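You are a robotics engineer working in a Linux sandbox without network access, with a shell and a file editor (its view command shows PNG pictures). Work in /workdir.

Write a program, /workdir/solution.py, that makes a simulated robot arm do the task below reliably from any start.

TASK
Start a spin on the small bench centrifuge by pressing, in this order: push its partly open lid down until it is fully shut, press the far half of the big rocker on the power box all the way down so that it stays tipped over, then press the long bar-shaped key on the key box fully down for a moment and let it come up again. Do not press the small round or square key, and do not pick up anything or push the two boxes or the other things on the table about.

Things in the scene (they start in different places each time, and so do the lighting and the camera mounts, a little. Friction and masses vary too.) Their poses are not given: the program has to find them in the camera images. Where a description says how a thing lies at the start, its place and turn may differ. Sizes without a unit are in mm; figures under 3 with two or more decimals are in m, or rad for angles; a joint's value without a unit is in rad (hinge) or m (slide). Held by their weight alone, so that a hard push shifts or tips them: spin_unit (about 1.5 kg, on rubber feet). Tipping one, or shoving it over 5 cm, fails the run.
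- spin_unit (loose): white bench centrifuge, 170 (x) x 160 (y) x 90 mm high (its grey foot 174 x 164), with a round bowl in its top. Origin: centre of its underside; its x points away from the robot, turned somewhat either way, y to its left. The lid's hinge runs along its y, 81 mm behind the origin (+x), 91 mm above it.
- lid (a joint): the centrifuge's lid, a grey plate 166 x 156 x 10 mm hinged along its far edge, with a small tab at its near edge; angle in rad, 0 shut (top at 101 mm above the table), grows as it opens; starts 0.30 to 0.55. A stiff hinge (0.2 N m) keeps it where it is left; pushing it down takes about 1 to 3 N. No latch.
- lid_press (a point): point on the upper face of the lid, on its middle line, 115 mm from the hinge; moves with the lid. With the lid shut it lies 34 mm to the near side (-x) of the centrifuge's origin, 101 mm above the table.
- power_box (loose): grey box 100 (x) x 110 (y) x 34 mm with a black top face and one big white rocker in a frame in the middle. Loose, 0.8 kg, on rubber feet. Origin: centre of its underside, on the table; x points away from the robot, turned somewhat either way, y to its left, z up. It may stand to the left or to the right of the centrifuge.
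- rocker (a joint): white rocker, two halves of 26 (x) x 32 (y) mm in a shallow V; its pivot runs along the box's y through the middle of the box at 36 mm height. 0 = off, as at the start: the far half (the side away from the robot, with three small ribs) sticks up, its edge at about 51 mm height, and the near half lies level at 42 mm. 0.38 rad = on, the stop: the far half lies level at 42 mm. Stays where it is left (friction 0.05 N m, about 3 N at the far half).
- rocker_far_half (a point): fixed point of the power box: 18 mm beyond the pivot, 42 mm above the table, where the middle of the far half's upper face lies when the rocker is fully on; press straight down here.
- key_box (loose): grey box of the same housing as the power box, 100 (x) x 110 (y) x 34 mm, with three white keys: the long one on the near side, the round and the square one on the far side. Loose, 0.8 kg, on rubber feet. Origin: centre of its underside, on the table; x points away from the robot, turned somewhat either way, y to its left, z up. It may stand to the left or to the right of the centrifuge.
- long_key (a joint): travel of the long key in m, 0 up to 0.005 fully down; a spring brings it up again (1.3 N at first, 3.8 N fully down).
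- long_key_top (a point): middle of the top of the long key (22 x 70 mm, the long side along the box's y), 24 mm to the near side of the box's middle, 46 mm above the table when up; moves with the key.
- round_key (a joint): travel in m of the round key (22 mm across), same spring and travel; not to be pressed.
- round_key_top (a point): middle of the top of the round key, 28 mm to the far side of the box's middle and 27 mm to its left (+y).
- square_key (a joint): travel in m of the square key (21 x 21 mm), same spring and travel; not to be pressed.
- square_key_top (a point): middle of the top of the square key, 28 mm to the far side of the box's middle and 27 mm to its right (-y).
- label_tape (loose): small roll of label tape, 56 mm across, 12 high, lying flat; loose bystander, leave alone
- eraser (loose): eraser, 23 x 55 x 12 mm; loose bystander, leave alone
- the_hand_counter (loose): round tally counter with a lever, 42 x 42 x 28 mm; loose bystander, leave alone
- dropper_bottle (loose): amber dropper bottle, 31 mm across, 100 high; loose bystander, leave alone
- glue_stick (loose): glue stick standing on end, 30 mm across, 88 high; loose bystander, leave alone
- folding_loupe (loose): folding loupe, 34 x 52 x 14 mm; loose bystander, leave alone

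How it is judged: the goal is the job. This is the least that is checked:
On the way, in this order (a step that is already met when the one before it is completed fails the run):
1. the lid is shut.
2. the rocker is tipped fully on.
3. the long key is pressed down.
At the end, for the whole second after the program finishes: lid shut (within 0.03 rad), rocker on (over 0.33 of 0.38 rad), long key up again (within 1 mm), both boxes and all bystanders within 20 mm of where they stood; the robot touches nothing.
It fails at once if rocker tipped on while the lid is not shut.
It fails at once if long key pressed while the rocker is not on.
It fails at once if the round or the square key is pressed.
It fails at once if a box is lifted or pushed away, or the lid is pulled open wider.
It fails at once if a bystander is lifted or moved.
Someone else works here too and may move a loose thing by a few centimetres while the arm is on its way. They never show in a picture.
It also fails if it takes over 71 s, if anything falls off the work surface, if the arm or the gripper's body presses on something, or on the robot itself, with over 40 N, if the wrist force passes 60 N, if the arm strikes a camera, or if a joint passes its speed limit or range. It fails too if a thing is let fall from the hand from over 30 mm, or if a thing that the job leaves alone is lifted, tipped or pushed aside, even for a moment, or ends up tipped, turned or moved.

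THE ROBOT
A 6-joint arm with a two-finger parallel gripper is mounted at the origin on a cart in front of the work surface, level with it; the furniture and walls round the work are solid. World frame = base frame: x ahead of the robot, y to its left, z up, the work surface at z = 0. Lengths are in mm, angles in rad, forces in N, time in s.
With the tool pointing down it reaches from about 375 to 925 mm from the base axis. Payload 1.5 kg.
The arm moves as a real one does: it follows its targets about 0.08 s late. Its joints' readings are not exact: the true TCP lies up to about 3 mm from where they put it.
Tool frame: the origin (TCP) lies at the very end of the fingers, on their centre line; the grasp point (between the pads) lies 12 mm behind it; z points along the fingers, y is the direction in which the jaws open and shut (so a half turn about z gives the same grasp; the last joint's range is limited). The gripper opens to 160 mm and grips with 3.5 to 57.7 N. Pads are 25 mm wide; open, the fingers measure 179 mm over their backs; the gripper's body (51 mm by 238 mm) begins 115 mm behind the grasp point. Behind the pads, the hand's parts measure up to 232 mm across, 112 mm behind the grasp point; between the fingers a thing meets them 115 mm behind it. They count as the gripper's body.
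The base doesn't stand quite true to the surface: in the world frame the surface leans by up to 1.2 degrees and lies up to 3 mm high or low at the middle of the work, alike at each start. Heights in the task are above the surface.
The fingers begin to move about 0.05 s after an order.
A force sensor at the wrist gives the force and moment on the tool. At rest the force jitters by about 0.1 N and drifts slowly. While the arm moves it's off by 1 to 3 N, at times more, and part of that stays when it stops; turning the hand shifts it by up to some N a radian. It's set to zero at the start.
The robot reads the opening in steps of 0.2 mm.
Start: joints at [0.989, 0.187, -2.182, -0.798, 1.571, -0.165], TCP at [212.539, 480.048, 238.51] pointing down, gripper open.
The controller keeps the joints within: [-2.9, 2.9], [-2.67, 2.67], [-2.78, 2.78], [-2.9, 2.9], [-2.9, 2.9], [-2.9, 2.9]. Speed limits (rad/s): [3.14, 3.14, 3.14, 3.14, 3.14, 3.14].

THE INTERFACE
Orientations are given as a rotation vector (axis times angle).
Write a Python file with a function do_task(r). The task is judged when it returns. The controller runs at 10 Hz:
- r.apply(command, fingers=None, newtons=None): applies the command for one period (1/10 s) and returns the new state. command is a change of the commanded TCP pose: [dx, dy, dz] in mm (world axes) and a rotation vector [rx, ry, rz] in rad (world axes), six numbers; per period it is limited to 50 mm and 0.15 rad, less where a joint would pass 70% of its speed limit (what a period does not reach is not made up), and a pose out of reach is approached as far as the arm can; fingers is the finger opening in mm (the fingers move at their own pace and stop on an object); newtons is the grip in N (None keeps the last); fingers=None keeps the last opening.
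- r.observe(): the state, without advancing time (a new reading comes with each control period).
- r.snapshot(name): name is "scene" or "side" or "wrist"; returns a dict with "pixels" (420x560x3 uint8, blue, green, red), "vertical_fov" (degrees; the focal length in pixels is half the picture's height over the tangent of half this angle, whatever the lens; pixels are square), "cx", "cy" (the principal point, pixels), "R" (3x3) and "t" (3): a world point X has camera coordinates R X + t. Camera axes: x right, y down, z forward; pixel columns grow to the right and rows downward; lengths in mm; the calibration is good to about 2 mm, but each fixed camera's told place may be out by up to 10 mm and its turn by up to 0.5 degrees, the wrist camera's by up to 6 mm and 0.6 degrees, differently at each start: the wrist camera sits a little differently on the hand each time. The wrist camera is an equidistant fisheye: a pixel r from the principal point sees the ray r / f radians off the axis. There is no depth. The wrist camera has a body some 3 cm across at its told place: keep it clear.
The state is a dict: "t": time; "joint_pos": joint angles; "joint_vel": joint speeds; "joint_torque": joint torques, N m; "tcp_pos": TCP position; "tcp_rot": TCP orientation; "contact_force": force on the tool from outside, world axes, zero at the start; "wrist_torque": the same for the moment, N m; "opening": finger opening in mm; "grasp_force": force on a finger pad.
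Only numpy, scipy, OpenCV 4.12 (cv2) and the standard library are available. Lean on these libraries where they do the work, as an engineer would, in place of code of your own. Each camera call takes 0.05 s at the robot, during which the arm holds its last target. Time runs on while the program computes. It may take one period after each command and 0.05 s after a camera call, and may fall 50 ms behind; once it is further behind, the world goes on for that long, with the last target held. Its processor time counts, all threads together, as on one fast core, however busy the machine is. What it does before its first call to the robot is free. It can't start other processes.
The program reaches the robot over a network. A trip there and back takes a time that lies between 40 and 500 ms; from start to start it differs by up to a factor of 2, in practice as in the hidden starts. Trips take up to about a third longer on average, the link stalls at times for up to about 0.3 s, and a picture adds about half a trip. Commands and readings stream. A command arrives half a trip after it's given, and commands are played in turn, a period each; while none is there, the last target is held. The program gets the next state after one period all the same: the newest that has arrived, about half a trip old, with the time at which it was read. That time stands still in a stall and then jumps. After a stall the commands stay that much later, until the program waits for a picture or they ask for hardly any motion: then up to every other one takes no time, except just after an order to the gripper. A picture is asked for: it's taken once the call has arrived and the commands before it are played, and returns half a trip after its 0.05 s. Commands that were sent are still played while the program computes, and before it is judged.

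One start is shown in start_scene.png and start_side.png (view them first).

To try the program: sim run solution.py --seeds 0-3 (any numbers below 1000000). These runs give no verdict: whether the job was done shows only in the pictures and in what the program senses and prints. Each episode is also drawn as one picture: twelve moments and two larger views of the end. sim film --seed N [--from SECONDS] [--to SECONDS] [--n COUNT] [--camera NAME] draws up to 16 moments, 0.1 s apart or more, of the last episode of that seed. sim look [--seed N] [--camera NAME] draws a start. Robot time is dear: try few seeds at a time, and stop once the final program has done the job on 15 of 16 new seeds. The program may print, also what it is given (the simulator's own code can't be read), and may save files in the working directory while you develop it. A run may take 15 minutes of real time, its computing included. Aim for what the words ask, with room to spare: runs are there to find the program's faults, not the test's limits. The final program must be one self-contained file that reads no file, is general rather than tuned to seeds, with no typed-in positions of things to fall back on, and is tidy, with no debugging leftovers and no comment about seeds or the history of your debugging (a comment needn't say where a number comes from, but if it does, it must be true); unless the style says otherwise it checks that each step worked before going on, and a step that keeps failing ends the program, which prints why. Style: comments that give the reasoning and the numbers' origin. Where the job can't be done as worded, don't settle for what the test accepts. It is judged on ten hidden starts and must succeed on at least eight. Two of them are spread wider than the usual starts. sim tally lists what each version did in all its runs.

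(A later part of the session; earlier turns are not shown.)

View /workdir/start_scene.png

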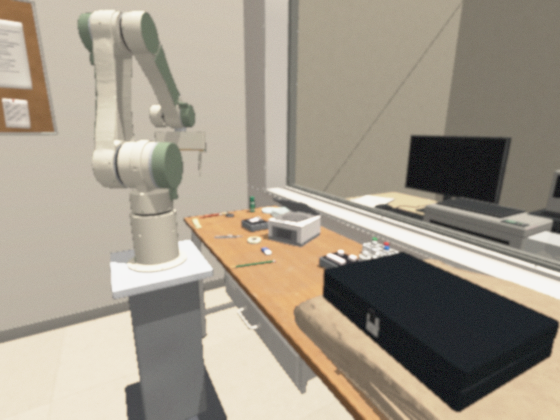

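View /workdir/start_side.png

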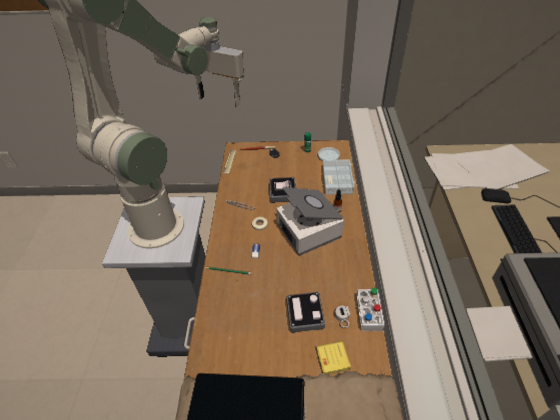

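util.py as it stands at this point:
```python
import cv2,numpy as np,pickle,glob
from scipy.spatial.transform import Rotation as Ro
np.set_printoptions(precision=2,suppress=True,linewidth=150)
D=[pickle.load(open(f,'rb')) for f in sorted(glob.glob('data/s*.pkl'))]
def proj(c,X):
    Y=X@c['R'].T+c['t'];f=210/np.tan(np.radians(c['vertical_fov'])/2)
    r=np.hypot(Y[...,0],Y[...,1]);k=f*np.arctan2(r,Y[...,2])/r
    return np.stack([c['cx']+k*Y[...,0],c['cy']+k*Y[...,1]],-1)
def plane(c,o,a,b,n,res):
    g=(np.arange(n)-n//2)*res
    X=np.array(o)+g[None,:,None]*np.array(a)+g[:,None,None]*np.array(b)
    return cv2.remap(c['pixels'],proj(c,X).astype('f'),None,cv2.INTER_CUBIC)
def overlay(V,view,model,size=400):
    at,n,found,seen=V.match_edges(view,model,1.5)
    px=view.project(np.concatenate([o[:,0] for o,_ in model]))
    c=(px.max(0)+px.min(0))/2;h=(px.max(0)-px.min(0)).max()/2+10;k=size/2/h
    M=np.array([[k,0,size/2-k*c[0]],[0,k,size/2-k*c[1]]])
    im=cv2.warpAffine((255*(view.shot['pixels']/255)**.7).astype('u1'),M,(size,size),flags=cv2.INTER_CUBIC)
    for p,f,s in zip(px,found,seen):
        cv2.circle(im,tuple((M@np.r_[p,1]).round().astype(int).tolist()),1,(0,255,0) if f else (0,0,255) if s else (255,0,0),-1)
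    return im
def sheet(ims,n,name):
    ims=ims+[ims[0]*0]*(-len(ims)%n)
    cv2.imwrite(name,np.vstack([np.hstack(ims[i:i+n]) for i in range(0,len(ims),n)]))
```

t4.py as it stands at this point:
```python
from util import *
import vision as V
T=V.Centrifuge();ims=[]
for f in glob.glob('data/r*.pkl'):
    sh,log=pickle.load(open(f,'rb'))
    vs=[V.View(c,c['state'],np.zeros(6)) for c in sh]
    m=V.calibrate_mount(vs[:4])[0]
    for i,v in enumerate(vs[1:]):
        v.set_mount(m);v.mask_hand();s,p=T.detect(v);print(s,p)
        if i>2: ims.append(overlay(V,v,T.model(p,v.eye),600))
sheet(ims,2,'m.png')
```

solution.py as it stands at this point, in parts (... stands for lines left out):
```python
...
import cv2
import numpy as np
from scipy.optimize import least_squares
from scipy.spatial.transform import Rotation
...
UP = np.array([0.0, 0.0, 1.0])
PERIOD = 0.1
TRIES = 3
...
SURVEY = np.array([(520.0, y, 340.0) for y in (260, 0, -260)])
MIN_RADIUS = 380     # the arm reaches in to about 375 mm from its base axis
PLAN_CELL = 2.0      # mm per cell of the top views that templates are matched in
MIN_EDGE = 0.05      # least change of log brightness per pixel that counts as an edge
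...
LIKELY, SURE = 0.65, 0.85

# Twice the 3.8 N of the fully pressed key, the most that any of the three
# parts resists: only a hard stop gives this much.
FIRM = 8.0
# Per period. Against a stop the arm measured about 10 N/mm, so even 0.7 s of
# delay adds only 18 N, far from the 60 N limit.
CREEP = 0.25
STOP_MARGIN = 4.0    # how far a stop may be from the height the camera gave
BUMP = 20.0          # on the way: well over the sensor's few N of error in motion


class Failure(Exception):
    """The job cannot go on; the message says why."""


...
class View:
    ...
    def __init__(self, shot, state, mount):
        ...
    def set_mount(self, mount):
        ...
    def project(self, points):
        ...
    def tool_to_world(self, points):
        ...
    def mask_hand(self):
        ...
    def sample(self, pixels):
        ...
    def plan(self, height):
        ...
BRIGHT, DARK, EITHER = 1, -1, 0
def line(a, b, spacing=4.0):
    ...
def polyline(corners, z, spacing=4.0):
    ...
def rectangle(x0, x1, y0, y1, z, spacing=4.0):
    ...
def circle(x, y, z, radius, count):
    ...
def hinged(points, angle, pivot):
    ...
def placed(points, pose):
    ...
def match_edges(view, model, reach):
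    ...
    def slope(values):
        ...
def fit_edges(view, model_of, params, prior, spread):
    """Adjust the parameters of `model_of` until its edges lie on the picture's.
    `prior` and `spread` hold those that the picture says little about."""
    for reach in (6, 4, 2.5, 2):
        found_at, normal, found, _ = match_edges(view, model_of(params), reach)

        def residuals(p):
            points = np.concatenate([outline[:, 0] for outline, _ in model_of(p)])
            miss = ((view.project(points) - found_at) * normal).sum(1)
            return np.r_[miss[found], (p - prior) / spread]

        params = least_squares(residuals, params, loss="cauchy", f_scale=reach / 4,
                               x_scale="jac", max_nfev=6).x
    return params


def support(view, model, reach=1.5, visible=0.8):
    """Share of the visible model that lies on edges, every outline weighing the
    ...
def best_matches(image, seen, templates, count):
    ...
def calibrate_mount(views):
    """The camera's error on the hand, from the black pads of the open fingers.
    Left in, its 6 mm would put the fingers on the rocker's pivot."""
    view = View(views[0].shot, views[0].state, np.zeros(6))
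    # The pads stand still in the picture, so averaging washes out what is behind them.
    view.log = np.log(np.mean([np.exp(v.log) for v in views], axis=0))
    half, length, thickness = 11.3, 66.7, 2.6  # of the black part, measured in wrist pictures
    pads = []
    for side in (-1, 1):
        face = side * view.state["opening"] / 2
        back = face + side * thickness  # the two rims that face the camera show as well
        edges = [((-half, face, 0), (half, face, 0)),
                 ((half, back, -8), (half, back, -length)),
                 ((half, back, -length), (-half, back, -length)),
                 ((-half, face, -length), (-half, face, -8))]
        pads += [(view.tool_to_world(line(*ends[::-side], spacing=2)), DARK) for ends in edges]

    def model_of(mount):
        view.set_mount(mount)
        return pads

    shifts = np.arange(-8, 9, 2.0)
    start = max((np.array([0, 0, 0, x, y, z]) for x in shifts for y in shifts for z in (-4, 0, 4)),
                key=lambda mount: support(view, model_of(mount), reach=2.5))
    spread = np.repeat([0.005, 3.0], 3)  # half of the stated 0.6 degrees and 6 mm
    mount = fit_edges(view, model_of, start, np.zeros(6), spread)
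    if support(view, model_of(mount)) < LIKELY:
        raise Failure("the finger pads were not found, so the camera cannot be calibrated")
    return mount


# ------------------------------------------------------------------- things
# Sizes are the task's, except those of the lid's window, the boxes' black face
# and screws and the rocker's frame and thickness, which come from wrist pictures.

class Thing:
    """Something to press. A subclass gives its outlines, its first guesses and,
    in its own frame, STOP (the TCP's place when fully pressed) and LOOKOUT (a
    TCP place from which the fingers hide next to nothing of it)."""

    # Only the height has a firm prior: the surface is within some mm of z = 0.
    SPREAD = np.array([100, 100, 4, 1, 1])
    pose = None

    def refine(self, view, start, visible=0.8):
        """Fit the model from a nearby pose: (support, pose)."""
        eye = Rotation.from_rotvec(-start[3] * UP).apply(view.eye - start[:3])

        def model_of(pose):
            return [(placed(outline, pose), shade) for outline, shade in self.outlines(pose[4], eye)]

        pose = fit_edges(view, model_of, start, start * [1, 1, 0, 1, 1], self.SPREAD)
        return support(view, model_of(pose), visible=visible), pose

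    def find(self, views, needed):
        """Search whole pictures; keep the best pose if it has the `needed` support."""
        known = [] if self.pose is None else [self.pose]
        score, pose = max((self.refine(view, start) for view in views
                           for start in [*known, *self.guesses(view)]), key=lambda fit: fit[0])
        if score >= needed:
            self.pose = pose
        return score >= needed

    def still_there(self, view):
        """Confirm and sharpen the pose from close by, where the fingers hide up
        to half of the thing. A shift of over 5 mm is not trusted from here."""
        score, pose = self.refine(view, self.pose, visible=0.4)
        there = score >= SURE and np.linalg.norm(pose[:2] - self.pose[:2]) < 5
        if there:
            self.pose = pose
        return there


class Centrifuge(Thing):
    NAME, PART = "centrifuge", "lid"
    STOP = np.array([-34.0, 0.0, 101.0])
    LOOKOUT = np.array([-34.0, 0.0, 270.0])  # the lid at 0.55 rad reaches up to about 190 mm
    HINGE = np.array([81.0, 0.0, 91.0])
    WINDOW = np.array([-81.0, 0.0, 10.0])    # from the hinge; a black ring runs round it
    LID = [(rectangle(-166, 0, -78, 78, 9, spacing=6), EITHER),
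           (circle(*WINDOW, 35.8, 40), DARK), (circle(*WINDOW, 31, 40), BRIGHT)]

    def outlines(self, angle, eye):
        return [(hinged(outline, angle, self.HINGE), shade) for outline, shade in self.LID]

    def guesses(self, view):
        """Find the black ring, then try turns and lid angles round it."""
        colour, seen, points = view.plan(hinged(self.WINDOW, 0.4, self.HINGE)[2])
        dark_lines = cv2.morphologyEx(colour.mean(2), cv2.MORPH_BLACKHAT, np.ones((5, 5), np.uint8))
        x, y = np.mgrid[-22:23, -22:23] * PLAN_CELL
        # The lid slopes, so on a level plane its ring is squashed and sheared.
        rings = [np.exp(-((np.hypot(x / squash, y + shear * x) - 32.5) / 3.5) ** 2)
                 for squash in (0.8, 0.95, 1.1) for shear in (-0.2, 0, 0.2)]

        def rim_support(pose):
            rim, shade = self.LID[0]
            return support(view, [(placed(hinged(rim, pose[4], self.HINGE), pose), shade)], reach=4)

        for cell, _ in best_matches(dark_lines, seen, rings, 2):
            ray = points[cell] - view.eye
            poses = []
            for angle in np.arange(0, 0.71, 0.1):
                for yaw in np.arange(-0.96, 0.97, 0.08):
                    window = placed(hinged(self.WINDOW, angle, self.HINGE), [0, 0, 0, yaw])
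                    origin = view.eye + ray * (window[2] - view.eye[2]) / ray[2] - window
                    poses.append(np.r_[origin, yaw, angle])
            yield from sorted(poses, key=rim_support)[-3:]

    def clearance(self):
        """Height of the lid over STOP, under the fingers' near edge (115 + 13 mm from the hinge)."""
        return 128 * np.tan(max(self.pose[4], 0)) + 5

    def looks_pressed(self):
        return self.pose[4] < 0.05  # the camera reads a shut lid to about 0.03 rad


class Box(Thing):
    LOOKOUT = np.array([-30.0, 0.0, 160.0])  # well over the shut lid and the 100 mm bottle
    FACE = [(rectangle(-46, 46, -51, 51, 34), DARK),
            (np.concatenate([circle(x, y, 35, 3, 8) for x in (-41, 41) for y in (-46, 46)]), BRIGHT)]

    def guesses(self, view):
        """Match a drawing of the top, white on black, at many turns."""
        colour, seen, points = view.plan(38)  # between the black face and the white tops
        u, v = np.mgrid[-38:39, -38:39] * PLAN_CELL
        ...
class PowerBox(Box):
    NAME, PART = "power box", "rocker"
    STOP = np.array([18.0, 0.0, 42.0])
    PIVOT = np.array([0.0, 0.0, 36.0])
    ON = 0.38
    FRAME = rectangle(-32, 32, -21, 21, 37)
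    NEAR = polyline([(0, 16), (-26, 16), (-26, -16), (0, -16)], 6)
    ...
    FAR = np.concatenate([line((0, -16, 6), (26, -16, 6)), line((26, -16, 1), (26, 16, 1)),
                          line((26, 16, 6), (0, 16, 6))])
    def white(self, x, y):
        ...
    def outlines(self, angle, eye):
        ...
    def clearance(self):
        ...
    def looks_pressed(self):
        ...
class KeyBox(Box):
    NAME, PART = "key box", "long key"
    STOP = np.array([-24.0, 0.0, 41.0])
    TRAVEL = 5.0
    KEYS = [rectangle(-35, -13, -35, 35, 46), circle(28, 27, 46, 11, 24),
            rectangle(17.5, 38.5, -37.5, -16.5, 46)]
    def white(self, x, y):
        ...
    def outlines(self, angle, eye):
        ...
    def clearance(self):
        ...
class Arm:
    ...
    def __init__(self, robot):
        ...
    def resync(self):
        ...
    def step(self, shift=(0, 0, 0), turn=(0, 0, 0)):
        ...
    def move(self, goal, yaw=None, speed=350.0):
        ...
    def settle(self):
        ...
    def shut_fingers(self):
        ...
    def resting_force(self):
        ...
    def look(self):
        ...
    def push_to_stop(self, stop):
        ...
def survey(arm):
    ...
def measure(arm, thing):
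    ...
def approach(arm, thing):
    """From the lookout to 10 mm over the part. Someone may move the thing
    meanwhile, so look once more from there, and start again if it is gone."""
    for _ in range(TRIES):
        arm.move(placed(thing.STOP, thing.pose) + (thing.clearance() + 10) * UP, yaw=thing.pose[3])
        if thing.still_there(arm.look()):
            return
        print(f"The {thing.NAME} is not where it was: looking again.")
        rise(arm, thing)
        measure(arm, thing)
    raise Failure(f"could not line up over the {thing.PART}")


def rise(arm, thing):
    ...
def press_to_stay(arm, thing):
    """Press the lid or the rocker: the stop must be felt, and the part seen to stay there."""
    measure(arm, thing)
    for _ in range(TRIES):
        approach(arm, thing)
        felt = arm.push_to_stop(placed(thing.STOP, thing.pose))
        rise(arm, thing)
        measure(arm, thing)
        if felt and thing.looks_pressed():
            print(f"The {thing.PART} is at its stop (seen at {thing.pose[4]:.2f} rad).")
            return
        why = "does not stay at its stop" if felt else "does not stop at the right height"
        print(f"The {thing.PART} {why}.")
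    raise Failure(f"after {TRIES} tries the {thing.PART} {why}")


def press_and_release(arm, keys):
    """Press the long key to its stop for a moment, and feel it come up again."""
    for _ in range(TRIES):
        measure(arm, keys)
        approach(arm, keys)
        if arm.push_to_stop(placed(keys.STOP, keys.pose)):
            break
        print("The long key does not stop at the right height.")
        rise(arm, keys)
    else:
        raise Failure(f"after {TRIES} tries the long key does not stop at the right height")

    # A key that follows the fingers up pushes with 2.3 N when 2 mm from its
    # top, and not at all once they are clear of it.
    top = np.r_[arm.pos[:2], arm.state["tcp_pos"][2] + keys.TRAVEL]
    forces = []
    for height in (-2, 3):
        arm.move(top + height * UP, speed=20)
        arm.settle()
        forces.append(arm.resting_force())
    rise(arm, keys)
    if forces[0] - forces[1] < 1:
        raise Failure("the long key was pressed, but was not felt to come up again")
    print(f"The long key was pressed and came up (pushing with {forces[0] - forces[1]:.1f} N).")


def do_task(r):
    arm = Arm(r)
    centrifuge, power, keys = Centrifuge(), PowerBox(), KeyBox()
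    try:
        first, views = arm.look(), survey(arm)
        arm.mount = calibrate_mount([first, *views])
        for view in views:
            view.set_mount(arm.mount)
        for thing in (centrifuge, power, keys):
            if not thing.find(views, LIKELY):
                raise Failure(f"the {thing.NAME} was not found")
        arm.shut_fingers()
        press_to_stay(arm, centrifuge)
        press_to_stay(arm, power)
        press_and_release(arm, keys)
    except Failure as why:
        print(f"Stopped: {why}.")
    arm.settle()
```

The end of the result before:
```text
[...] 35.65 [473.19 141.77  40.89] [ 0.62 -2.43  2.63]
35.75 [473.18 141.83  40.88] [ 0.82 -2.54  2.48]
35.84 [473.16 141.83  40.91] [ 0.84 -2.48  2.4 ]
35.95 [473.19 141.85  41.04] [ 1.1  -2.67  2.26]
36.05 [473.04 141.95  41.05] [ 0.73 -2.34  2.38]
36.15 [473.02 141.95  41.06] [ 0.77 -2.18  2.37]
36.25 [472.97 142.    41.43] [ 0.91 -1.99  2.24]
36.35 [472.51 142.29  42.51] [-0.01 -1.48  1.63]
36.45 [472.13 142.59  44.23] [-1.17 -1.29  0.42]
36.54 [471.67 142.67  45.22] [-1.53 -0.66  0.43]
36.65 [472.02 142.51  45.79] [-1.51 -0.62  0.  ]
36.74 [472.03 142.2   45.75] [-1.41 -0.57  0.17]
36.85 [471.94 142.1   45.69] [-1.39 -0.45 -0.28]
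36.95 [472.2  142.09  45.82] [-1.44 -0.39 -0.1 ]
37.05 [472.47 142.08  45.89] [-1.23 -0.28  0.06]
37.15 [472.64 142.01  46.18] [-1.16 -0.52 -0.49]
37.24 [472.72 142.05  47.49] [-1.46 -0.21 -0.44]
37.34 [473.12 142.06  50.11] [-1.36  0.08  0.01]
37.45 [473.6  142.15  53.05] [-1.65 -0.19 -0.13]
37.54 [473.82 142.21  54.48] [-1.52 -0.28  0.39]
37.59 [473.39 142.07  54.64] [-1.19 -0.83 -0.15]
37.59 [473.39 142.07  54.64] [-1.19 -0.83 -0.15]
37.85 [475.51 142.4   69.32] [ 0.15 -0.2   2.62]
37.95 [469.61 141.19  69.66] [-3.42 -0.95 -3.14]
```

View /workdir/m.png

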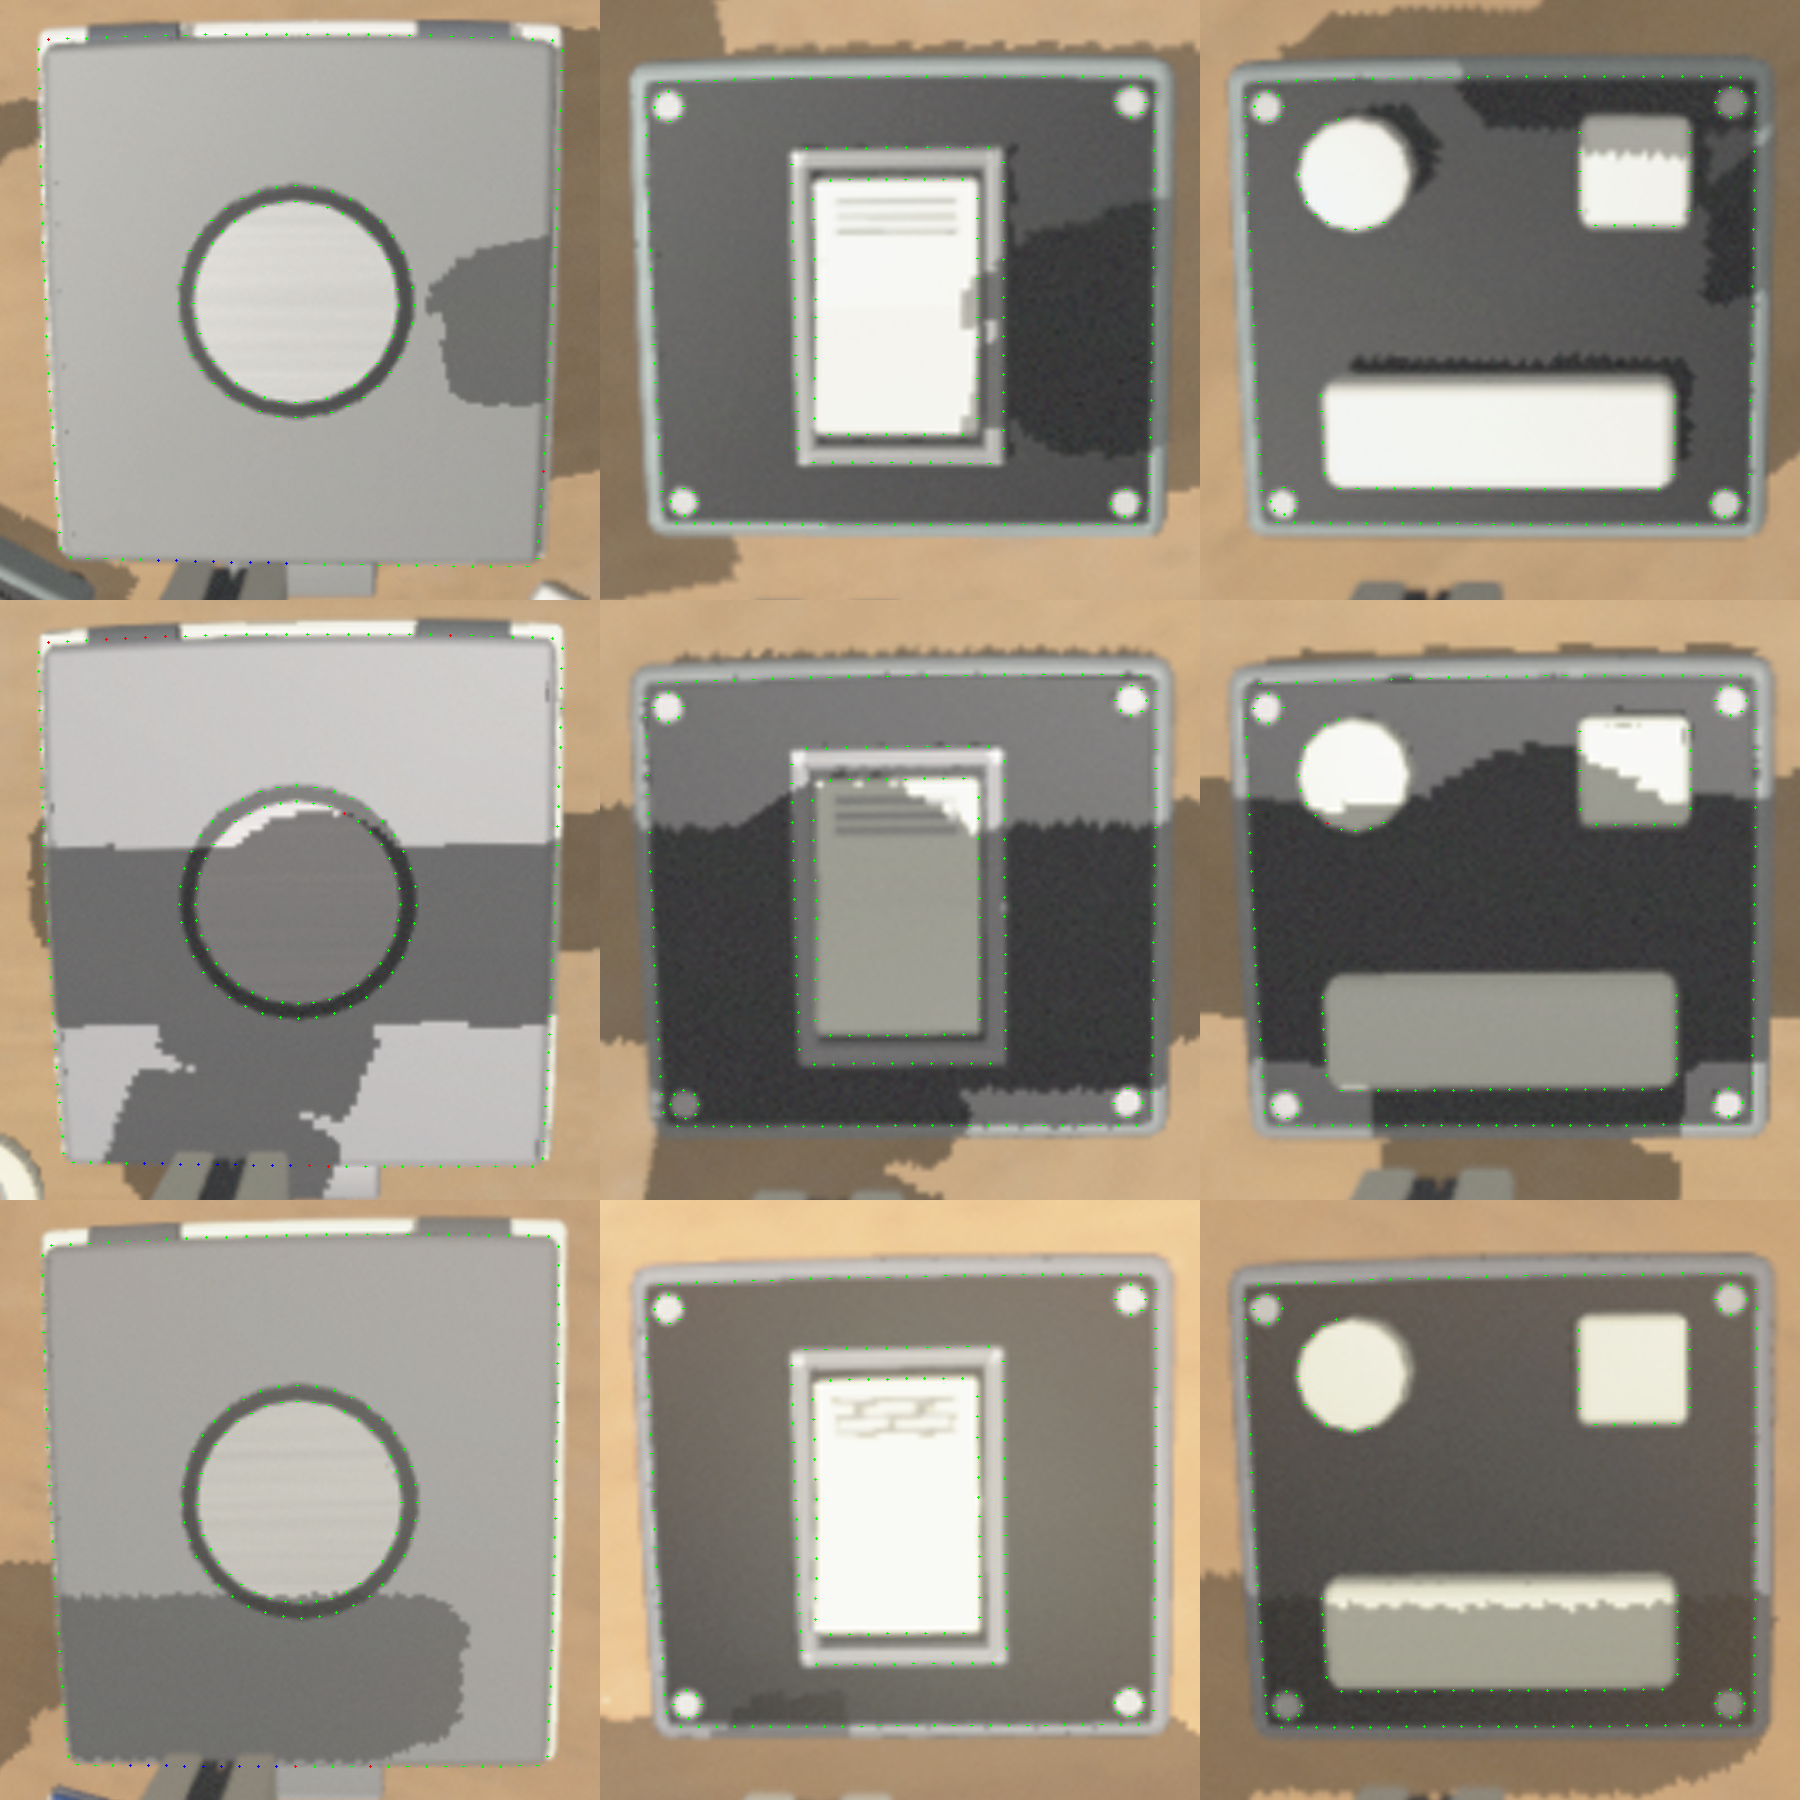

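```bash
cd /workdir; python3 - <<'E'
s=open('solution.py').read()
def R(a,b):
    global s
    assert a in s,a
    s=s.replace(a,b)
R('''STOP_MARGIN = 4.0    # how far a stop may be from the height the camera gave
''','''STOP_OFFSET = 1.5    # stops were felt about this far above the height the camera gave
STOP_MARGIN = 4.0    # less than the 7 mm from a pressed key down to the box's face
''')
R('''    def refine(self, view, start, visible=0.8):''','''    def stop(self):
        """Where in the world the fingers should feel the stop."""
        return placed(self.STOP, self.pose) + STOP_OFFSET * UP

    def refine(self, view, start, visible=0.8):''')
R("placed(thing.STOP, thing.pose)","thing.stop()");R("placed(keys.STOP, keys.pose)","keys.stop()")
R('''    LID = [(rectangle(-166, 0, -78, 78, 9, spacing=6), EITHER),
           (circle(*WINDOW, 35.8, 40), DARK), (circle(*WINDOW, 31, 40), BRIGHT)]''','''    # The ring gets most points: the rim can be mistaken for the body's edge beside it.
    LID = [(rectangle(-166, 0, -78, 78, 9, spacing=8), EITHER),
           (circle(*WINDOW, 35.8, 200), DARK), (circle(*WINDOW, 31, 200), BRIGHT)]''')
R('''        return self.pose[4] < 0.05  # the camera reads a shut lid to about 0.03 rad''','''        # The felt stop shows it is fully shut; the camera, good to some hundredths
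        # of a radian, need only show that it stayed down.
        return self.pose[4] < 0.1''')
R('''            view.set_mount(arm.mount)
        for thing in (centrifuge, power, keys):
            if not thing.find(views, LIKELY):
                raise Failure(f"the {thing.NAME} was not found")
        arm.shut_fingers()
''','''            view.set_mount(arm.mount)
            view.mask_hand()
        arm.shut_fingers()
        for thing in (centrifuge, power, keys):
            # What the open fingers hid shows in a second survey with them shut.
            if not (thing.find(views, LIKELY) or thing.find(survey(arm), LIKELY)):
                raise Failure(f"the {thing.NAME} was not found")
''')
R("Left in, its 6 mm would put","Left in, its 6 mm could put")
open('solution.py','w').write(s)
E
cat > t7.py <<'E'
from util import *
import solution as V
for f in sorted(glob.glob('data/r*.pkl')):
    sh,log=pickle.load(open(f,'rb'))
    vs=[V.View(c,c['state'],np.zeros(6)) for c in sh]
    m=V.calibrate_mount(vs[:4]);T=V.Centrifuge();print(f)
    for v in vs: v.set_mount(m);v.mask_hand()
    for g in (vs[1:4],vs[4:5],vs[5:6],vs[6:7]): print(T.find(g,.85),T.pose)
def ray(c,u,v,fish):
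    f=210/np.tan(np.radians(c['vertical_fov'])/2);d=np.array([u-c['cx'],v-c['cy']])/f;r=np.linalg.norm(d)
    if fish:d*=np.tan(r)/r
    return -c['R'].T@c['t'],c['R'].T@np.r_[d,1]
for z in (40,80,120,160):
    print(z,[o+d*(z-o[2])/d[2] for o,d in(ray(D[0][0],310,373,0),ray(D[0][4],559,193,1),ray(D[0][4],552,194,1))])
E
python3 t7.py; cat solution.py rec.py > dev.py; sim run dev.py --seeds 10-15 | grep -v drawn
```

```text
data/r46079.pkl
True [500.73  22.45  -5.72  -0.28   0.53]
True [504.89  22.4   -3.01  -0.27   0.52]
True [504.3   22.9   -2.71  -0.28   0.52]
True [503.22  23.54  -2.99  -0.29  -0.01]
data/r53574.pkl
True [603.05 -61.89  -3.04  -0.19   0.44]
True [605.47 -62.3   -2.1   -0.2    0.44]
True [604.51 -61.64  -1.44  -0.2    0.44]
True [604.74 -62.08   2.31  -0.21  -0.06]
data/r56201.pkl
True [ 595.51 -148.07   -3.73    0.09    0.48]
True [ 597.06 -147.76   -3.32    0.07    0.48]
True [ 596.79 -147.13   -3.01    0.07    0.48]
True [ 596.06 -146.67   -2.46    0.08   -0.02]
data/r56266.pkl
True [ 532.72 -125.05   -2.48   -0.02    0.41]
True [ 530.38 -123.98   -3.4    -0.02    0.42]
True [ 529.89 -123.23   -2.99   -0.02    0.42]
True [ 529.68 -124.01   -2.59   -0.01   -0.03]
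data/r91446.pkl
True [ 532.93 -168.16   -2.07    0.35    0.5 ]
True [ 530.89 -167.99   -3.85    0.37    0.47]
True [ 530.4  -167.2    -3.82    0.37    0.48]
True [ 530.11 -168.51   -4.18    0.36   -0.02]
40 [array([ 515.7 , -564.22,   40.  ]), array([ 510.01, -678.61,   40.  ]), array([ 508. , -661.6,   40. ])]
80 [array([ 513.8, -580.5,   80. ]), array([ 517.5 , -639.03,   80.  ]), array([ 515.67, -623.49,   80.  ])]
120 [array([ 511.9 , -596.78,  120.  ]), array([ 525.  , -599.45,  120.  ]), array([ 523.34, -585.39,  120.  ])]
160 [array([ 510.  , -613.06,  160.  ]), array([ 532.5 , -559.86,  160.  ]), array([ 531.02, -547.28,  160.  ])]
seed 10: ran (47.32 s, 3.68 s of it while the program computed)
  peaks (forces smoothed over 0.04 s; joint_speed as a share of its limit): {'wrist_N': 15.74, 'joint_speed': 0.39}
  printed:
      mount [-0.04 -0.   -0.39] [-3.72  2.84  1.61]
      find centrifuge 6.3s 0.97 [577.85 -55.11  -1.81  -0.43   0.46] other 0.48
      find power box 6.3s 1.0 [ 559.66 -325.55   -3.86    0.27   -0.02] other 0.31
      find key box 6.3s 1.0 [469.27 157.88  -8.03  -0.17   0.  ] other 0.27
      find centrifuge 11.3s 0.98 [574.15 -54.44  -2.3   -0.42   0.45] other 0.32
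      still 0.99 [573.19 -53.65  -1.97  -0.42   0.46]
      push True [-0.14  0.21 -1.3 ] [-7.81  1.97 12.15] 19.1s
      find centrifuge 21.3s 0.98 [573.45 -53.88  -1.16  -0.42  -0.03] other 0.13
    The lid is at its stop (seen at -0.03 rad).
      find power box 23.7s 1.0 [ 554.41 -323.61   -6.26    0.28  -12.55] other 0.13
      still 1.0 [ 554.71 -323.16   -5.24    0.27  -12.56]
      push True [-0.55  0.18  0.29] [-3.77  4.69 14.7 ] 28.6s
      find power box 31.2s 1.0 [ 554.47 -323.62   -5.8     0.28  -12.23] other 0.21
    The rocker does not stay at its stop.
      still 1.0 [ 554.66 -323.15   -5.44    0.27  -12.22]
      push True [-0.32  0.05  0.56] [-6.46  5.03 11.49] 36.0s
      find power box 38.5s 1.0 [ 554.48 -323.62   -5.73    0.28  -12.23] other 0.21
    The rocker does not stay at its stop.
      still 1.0 [ 554.74 -323.14   -5.13    0.27  -12.21]
      push True [-0.42  0.26  0.23] [-7.15  5.4  12.28] 43.3s
      find power box 45.7s 1.0 [ 554.45 -323.64   -5.82    0.28  -12.23] other 0.2
    The rocker does not stay at its stop.
    Stopped: after 3 tries the rocker does not stay at its stop.
    data/r20138.pkl
seed 11: ran (43.08 s, 3.39 s of it while the program computed)
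  peaks (forces smoothed over 0.04 s; joint_speed as a share of its limit): {'wrist_N': 14.99, 'joint_speed': 0.32}
  printed:
      mount [-0.07  0.67 -0.05] [0.18 4.27 1.24]
      find centrifuge 6.0s 0.98 [508.22   5.75   2.68  -0.12   0.24] other 0.46
      find power box 6.0s 1.0 [345.81 292.56 -10.12  -0.01  -0.  ] other 0.32
      find key box 6.0s 1.0 [ 590.02 -292.59   -7.04   -0.04    0.  ] other 0.46
      find centrifuge 11.2s 1.0 [506.66   6.75  -1.46  -0.12   0.3 ] other 0.46
      still 0.92 [505.17   7.37  -1.    -0.1    0.33]
      push True [-0.28 -0.01 -2.77] [-8.5   1.87 12.59] 18.7s
      find centrifuge 20.9s 1.0 [505.12   6.71  -0.88  -0.1   -0.04] other 0.45
    The lid is at its stop (seen at -0.04 rad).
      find power box 23.4s 1.0 [346.45 294.62  -5.31  -0.     0.  ] other 0.16
      still 0.99 [345.27 294.11  -5.29  -0.01   0.01]
      push True [-0.98 -0.18  0.62] [-3.12 -1.93 12.18] 28.0s
      find power box 30.4s 1.0 [346.42 294.59  -5.66  -0.01   0.36] other 0.15
    The rocker is at its stop (seen at 0.36 rad).
      find key box 33.8s 1.0 [ 589.41 -291.09   -5.99   -0.04    0.  ] other 0.26
      still 0.99 [ 589.13 -290.29   -5.29   -0.04    0.  ]
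      push True [-0.3   0.25  0.57] [-5.66  3.34 10.87] 38.3s
    The long key was pressed and came up (pushing with 2.6 N).
    data/r63275.pkl
seed 12: ran (42.06 s, 3.09 s of it while the program computed)
  peaks (forces smoothed over 0.04 s; joint_speed as a share of its limit): {'wrist_N': 16.62, 'joint_speed': 0.32}
  printed:
      mount [-0.03 -0.07 -0.05] [-0.   -0.41 -6.2 ]
      find centrifuge 6.1s 1.0 [497.16 -91.45  -5.26  -0.04   0.38] other 0.55
      find power box 6.1s 0.99 [ 558.21 -270.45   -5.89   -0.01   -0.02] other 0.31
      find key box 6.1s 1.0 [482.6  162.65  -8.45   0.38   0.  ] other 0.39
      find centrifuge 10.8s 1.0 [497.37 -90.78  -2.58  -0.04   0.33] other 0.33
      still 0.96 [496.86 -89.99  -2.49  -0.04   0.33]
      push True [-0.34  0.08 -1.78] [-8.49  3.81 14.29] 17.9s
      find centrifuge 20.3s 0.99 [496.61 -90.74  -3.32  -0.04  -0.02] other 0.23
    The lid is at its stop (seen at -0.02 rad).
      find power box 22.4s 1.0 [ 557.92 -269.1    -5.04   -0.01    0.  ] other 0.36
      still 1.0 [ 557.82 -268.62   -5.23   -0.01   -0.01]
      push True [-0.5   0.4   0.67] [-3.48  3.37 12.07] 27.1s
      find power box 29.5s 1.0 [ 557.91 -269.06   -5.21   -0.01    0.33] other 0.35
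    The rocker is at its stop (seen at 0.33 rad).
      find key box 32.2s 1.0 [480.33 163.23  -4.84   0.38   0.  ] other 0.16
      still 0.96 [479.75 163.57  -4.33   0.38   0.  ]
      push True [-0.83 -0.17  0.41] [-5.7  -1.02 14.  ] 37.0s
    The long key was pressed and came up (pushing with 2.7 N).
    data/r95848.pkl
seed 13: ran (42.78 s, 3.03 s of it while the program computed)
  peaks (forces smoothed over 0.04 s; joint_speed as a share of its limit): {'wrist_N': 15.28, 'joint_speed': 0.29}
  printed:
      mount [ 0.05  0.59 -0.  ] [ 1.64  1.28 -4.71]
      find centrifuge 6.1s 0.98 [ 610.69 -100.4    -0.22    0.21    0.38] other 0.49
      find power box 6.1s 1.0 [ 397.62 -182.03   -9.09    0.08   -0.02] other 0.25
      find key box 6.1s 1.0 [484.15 273.61  -6.9    0.5    0.  ] other 0.24
      find centrifuge 10.6s 0.98 [ 605.02 -100.21   -1.47    0.19    0.37] other 0.28
      still 0.97 [603.95 -99.75  -1.38   0.19   0.38]
      push True [-0.37 -0.09 -1.92] [-7.68  3.88 12.45] 18.0s
      find centrifuge 20.2s 0.99 [ 604.32 -100.48    0.25    0.19   -0.04] other 0.28
    The lid is at its stop (seen at -0.04 rad).
      find power box 22.9s 1.0 [ 397.36 -180.3    -6.1     0.07    0.  ] other 0.18
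      still 1.0 [ 396.93 -179.97   -6.56    0.07   -0.02]
      push True [-0.65  0.51  0.86] [-0.71  3.91 14.58] 27.9s
      find power box 30.4s 1.0 [ 397.38 -180.24   -5.95    0.07    0.34] other 0.17
    The rocker is at its stop (seen at 0.34 rad).
      find key box 33.0s 1.0 [481.57 274.01  -4.14   0.5    0.  ] other 0.15
      still 0.97 [480.23 273.71  -4.1    0.5    0.  ]
      push True [-0.45 -0.16  0.41] [-5.84 -1.62 13.39] 37.7s
    The long key was pressed and came up (pushing with 2.3 N).
    data/r27032.pkl
seed 14: ran (42.05 s, 3.12 s of it while the program computed)
  peaks (forces smoothed over 0.04 s; joint_speed as a share of its limit): {'wrist_N': 14.7, 'joint_speed': 0.26}
  printed:
      mount [ 0.   -0.02 -0.21] [ 1.61  3.12 -2.42]
      find centrifuge 5.8s 0.98 [574.13 -89.    -1.44   0.42   0.47] other 0.49
      find power box 5.8s 0.88 [388.98 245.3   -9.07   0.61   0.36] other 0.3
      find key box 5.8s 0.98 [ 462.04 -428.12   -9.32   -0.68    0.  ] other 0.48
      find centrifuge 10.4s 0.99 [569.32 -88.9   -3.01   0.42   0.45] other 0.31
      still 0.95 [568.65 -88.31  -2.46   0.42   0.46]
      push True [-0.3  -0.03 -1.12] [-8.28  2.15 12.25] 17.7s
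      find centrifuge 19.9s 1.0 [568.66 -89.43  -0.77   0.42  -0.04] other 0.32
    The lid is at its stop (seen at -0.04 rad).
      find power box 22.4s 1.0 [387.92 246.54  -4.5    0.61  -0.01] other 0.08
      still 0.99 [387.01 246.36  -5.11   0.61  -0.01]
      push True [-0.62 -0.19  0.84] [-2.46 -0.57 12.56] 27.0s
      find power box 29.3s 1.0 [387.97 246.62  -4.26   0.61   0.34] other 0.11
    The rocker is at its stop (seen at 0.34 rad).
      find key box 32.7s 1.0 [ 460.7  -425.13   -7.59   -0.68    0.  ] other 0.17
      still 0.97 [ 460.58 -424.05   -6.99   -0.68    0.  ]
      push True [-0.15  0.24  0.18] [-3.6   4.63 11.78] 37.3s
    The long key was pressed and came up (pushing with 2.5 N).
    data/r51575.pkl
seed 15: ran (45.78 s, 3.4 s of it while the program computed)
  peaks (forces smoothed over 0.04 s; joint_speed as a share of its limit): {'wrist_N': 15.57, 'joint_speed': 0.32}
  printed:
      mount [-0.61 -0.02 -0.11] [-5.09 -1.02 -5.58]
      find centrifuge 5.8s 0.96 [498.17 -14.61  -5.98  -0.26   0.52] other 0.55
      find power box 5.8s 1.0 [467.03 230.58  -5.74   0.41  -0.04] other 0.36
      find key box 5.8s 1.0 [ 441.8  -231.91   -8.81    0.56    0.  ] other 0.38
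      find centrifuge 10.9s 0.95 [501.99 -15.31  -2.83  -0.22   0.51] other 0.22
      still 0.95 [501.24 -14.7   -2.4   -0.23   0.52]
      push True [-0.43  0.28 -1.42] [-6.64 -0.13 11.98] 18.6s
      find centrifuge 20.7s 0.98 [501.55 -15.06  -2.23  -0.22  -0.03] other 0.28
    The lid is at its stop (seen at -0.03 rad).
      find power box 22.8s 1.0 [464.69 231.26  -3.89   0.41  -6.33] other 0.25
      still 1.0 [463.65 231.12  -4.14   0.41  -6.27]
      push True [-0.72 -0.2   0.61] [-2.22 -1.55 12.21] 27.3s
      find power box 29.8s 1.0 [464.72 231.42  -4.05   0.41  -5.92] other 0.23
    The rocker does not stay at its stop.
      still 1.0 [463.79 231.14  -4.02   0.41  -5.93]
      push True [-0.74 -0.18  0.49] [-6.52 -2.96 12.04] 34.6s
      find power box 37.1s 1.0 [464.72 231.31  -3.61   0.41  -5.91] other 0.25
    The rocker does not stay at its stop.
      still 1.0 [463.87 231.24  -3.96   0.41  -5.94]
      push True [-0.68 -0.21  0.38] [-7.15 -3.17 13.75] 41.8s
      find power box 44.1s 1.0 [464.63 231.3   -3.76   0.41  -5.96] other 0.17
    The rocker does not stay at its stop.
    Stopped: after 3 tries the rocker does not stay at its stop.
    data/r62950.pkl
6 run
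```

```bash
cd /workdir; python3 - <<'E'
s=open('solution.py').read()
def R(a,b):
    global s
    assert a in s,a
    s=s.replace(a,b)
R('''STOP_OFFSET = 1.5    # stops were felt about this far above the height the camera gave
''','')
R("self.pose) + STOP_OFFSET * UP","self.pose) + self.HEIGHT_BIAS * UP")
R('''    `prior` and `spread` hold those that the picture says little about."""
''','''    `prior` and `spread` hold those that the picture says little about, and
    bound them all, so that no angle can run off by a half or a whole turn."""
    bounds = prior - 4 * spread, prior + 4 * spread
''')
R('''least_squares(residuals, params, loss="cauchy", f_scale=reach / 4,
                               x_scale="jac", max_nfev=6).x''','''least_squares(residuals, params, bounds=bounds, loss="cauchy",
                               f_scale=reach / 4, x_scale=spread, max_nfev=8).x''')
R('''    # Only the height has a firm prior: the surface is within some mm of z = 0.
    SPREAD = np.array([100, 100, 4, 1, 1])
''','''    # How far a pose may be from its first guess, and the surface from z = 0.
    SPREAD = np.array([20, 20, 5, 0.1, 0.15])
    HEIGHT_BIAS = 0.0
''')
R('''100 mm bottle
''','''100 mm bottle
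    HEIGHT_BIAS = 2.0  # the boxes' stops were felt 1.3 to 2.4 mm above the camera's figure
''')
open('solution.py','w').write(s)
E
cat > t8.py <<'E'
from util import *
import solution as V,time,sys
from multiprocessing import Pool
def go(f):
    sh,log=pickle.load(open(f,'rb'));o=[f]
    vs=[V.View(c,c['state'],np.zeros(6)) for c in sh];t=time.process_time()
    m=V.calibrate_mount(vs[:4])
    for v in vs: v.set_mount(m);v.mask_hand()
    for T,I in((V.Centrifuge(),(4,5,6)),(V.PowerBox(),(7,8,9)),(V.KeyBox(),(10,11) if len(vs)==12 else ())):
        l=f'{T.find(vs[1:4],.85):d} {T.pose}'
        for k,i in enumerate(I):
            if i>=len(vs) or len(vs)<12:continue
            if k==0:T.pose=T.pose+[30,-25,0,0,0]   # as if it had been moved
            ok=T.still_there(vs[i]) if k==1 else T.find([vs[i]],.85)
            l+=f' | {ok:d} {T.pose[2:]}'
            if k==1:
                p=T.pose;bad=0
                for d in((10,0),(-10,0),(0,10),(0,-20),(25,0),(-25,25)):
                    T.pose=p+np.r_[d,0,0,0];bad+=T.still_there(vs[i])
                T.pose=p;l+=f' missed{bad}'
        o.append(l)
    return '\n'.join(o)+f' {time.process_time()-t:.1f}s {m[3:]}'
print('\n'.join(Pool(4).map(go,sorted(glob.glob('data/r*.pkl')))))
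E
OMP_NUM_THREADS=1 python3 t8.py
```

```text
data/r20138.pkl
1 [577.93 -55.27  -1.76  -0.43   0.46] | 1 [-2.25 -0.42  0.45] | 1 [-1.97 -0.42  0.46] missed0 | 1 [-1.48 -0.42 -0.03]
1 [ 559.69 -325.64   -3.61    0.27   -0.02] | 1 [-6.14  0.28  0.02] | 1 [-5.15  0.27  0.01] missed0 | 1 [-5.8   0.28  0.34]
1 [465.28 157.72  -8.95  -0.16   0.  ] 6.9s [-3.52  3.01  1.66]
data/r27032.pkl
1 [610.37 -99.87   0.53   0.2    0.37] | 1 [-1.46  0.19  0.37] | 1 [-1.3   0.19  0.38] missed0 | 1 [-1.51  0.2  -0.02]
1 [ 397.57 -181.89   -9.08    0.07   -0.01] | 1 [-6.05  0.07  0.  ] | 1 [-6.49  0.07 -0.02] missed0 | 1 [-5.94  0.07  0.34]
1 [484.14 273.66  -6.65   0.5    0.  ] | 1 [-4.13  0.5   0.  ] | 1 [-4.03  0.5   0.  ] missed0 7.6s [ 1.53  1.28 -4.67]
data/r46079.pkl
1 [500.75  22.4   -5.73  -0.28   0.53]
1 [431.43 267.34  -7.71  -0.05  -0.01]
1 [ 457.86 -284.15   -7.82   -0.39    0.  ] 4.3s [ 1.38 -4.28 -0.77]
data/r51575.pkl
1 [574.14 -89.17  -1.69   0.42   0.47] | 1 [-3.13  0.42  0.45] | 1 [-2.48  0.42  0.46] missed0 | 1 [-1.04  0.42 -0.04]
1 [389.08 245.26  -8.7    0.61  -0.1 ] | 1 [-4.44  0.61 -0.  ] | 1 [-5.09  0.61 -0.01] missed0 | 1 [-4.3   0.61  0.34]
1 [ 461.88 -428.18   -9.65   -0.68    0.  ] | 1 [-7.65 -0.68  0.  ] | 1 [-6.99 -0.68  0.  ] missed0 7.5s [ 1.6   3.16 -2.48]
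data/r53574.pkl
1 [602.99 -61.79  -3.48  -0.19   0.44] | 1 [-1.93 -0.2   0.44] | 1 [-1.51 -0.2   0.44] missed0 | 1 [ 2.37 -0.21 -0.06]
1 [ 561.29 -229.9    -6.86   -0.2    -0.05] | 1 [-5.57 -0.2   0.02] | 1 [-4.67 -0.2   0.  ] missed0 | 1 [-4.88 -0.2   0.32]
1 [494.96 125.4   -7.55  -0.69   0.  ] | 1 [-4.97 -0.69  0.  ] | 1 [-3.72 -0.68  0.  ] missed0 7.9s [-0.09  4.44 -0.11]
data/r56201.pkl
1 [ 595.62 -148.09   -3.87    0.09    0.48]
1 [ 399.38 -252.26   -8.23   -0.11   -0.01]
1 [421.76 162.6   -9.82  -0.3    0.  ] 4.2s [-0.16 -1.97  2.14]
data/r56266.pkl
1 [ 532.93 -125.05   -2.42   -0.02    0.41] | 1 [-3.3  -0.02  0.42] | 1 [-2.94 -0.02  0.42] missed0 | 1 [-2.61 -0.01 -0.03]
1 [ 472.54 -360.94   -5.83   -0.55    0.01] | 1 [-5.77 -0.54  0.03] | 1 [-6.46 -0.55  0.01] missed0 | 1 [-5.77 -0.54  0.29]
1 [551.04  71.55  -5.66   0.08   0.  ] | 1 [-4.17  0.08  0.  ] | 1 [-3.66  0.08  0.  ] missed0 7.7s [ 0.44  0.48 -4.52]
data/r62950.pkl
1 [497.89 -15.14  -5.72  -0.22   0.52] | 1 [-3.06 -0.22  0.52] | 1 [-2.63 -0.23  0.52] missed0 | 1 [-2.39 -0.22 -0.03]
1 [466.56 230.53  -5.42   0.41  -0.04] | 1 [-3.88  0.41 -0.04] | 1 [-4.06  0.41  0.  ] missed0 | 1 [-4.04  0.41  0.36]
1 [ 441.26 -231.9    -8.76    0.56    0.  ] 7.0s [-5.06 -0.71 -5.63]
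data/r63275.pkl
1 [508.59   5.84   3.87  -0.12   0.23] | 1 [-1.4  -0.12  0.3 ] | 1 [-0.87 -0.1   0.33] missed0 | 1 [-0.91 -0.1  -0.04]
1 [345.67 292.64 -10.29  -0.01   0.  ] | 1 [-5.44 -0.    0.  ] | 1 [-5.24 -0.    0.  ] missed0 | 1 [-5.77 -0.01  0.35]
1 [ 590.03 -292.34   -6.99   -0.04    0.  ] | 1 [-6.02 -0.04  0.  ] | 1 [-5.29 -0.04  0.  ] missed0 7.8s [0.17 4.28 1.2 ]
data/r91446.pkl
1 [ 532.91 -168.31   -2.14    0.35    0.49] | 1 [-4.01  0.37  0.47] | 1 [-3.85  0.37  0.48] missed0 | 1 [-4.56  0.37 -0.01]
1 [ 433.62 -481.6    -4.07   -0.14    0.  ] | 1 [-7.6  -0.14  0.01] | 1 [-7.29 -0.14  0.02] missed0 | 1 [-7.44 -0.14  0.33]
1 [385.38 241.87 -10.5    0.4    0.  ] | 1 [-5.04  0.4   0.  ] | 1 [-4.88  0.4   0.  ] missed0 7.4s [-4.01  2.8  -2.23]
data/r95848.pkl
1 [497.23 -91.41  -5.33  -0.04   0.38] | 1 [-2.56 -0.04  0.33] | 1 [-2.37 -0.04  0.33] missed0 | 1 [-3.14 -0.04 -0.02]
1 [ 558.33 -270.42   -5.99   -0.01   -0.02] | 1 [-5.07 -0.01  0.  ] | 1 [-5.38 -0.01 -0.01] missed0 | 1 [-5.26 -0.01  0.33]
1 [482.65 162.64  -8.6    0.38   0.  ] | 1 [-4.93  0.38  0.  ] | 1 [-4.32  0.38  0.  ] missed0 7.4s [-0.02 -0.49 -6.22]
```

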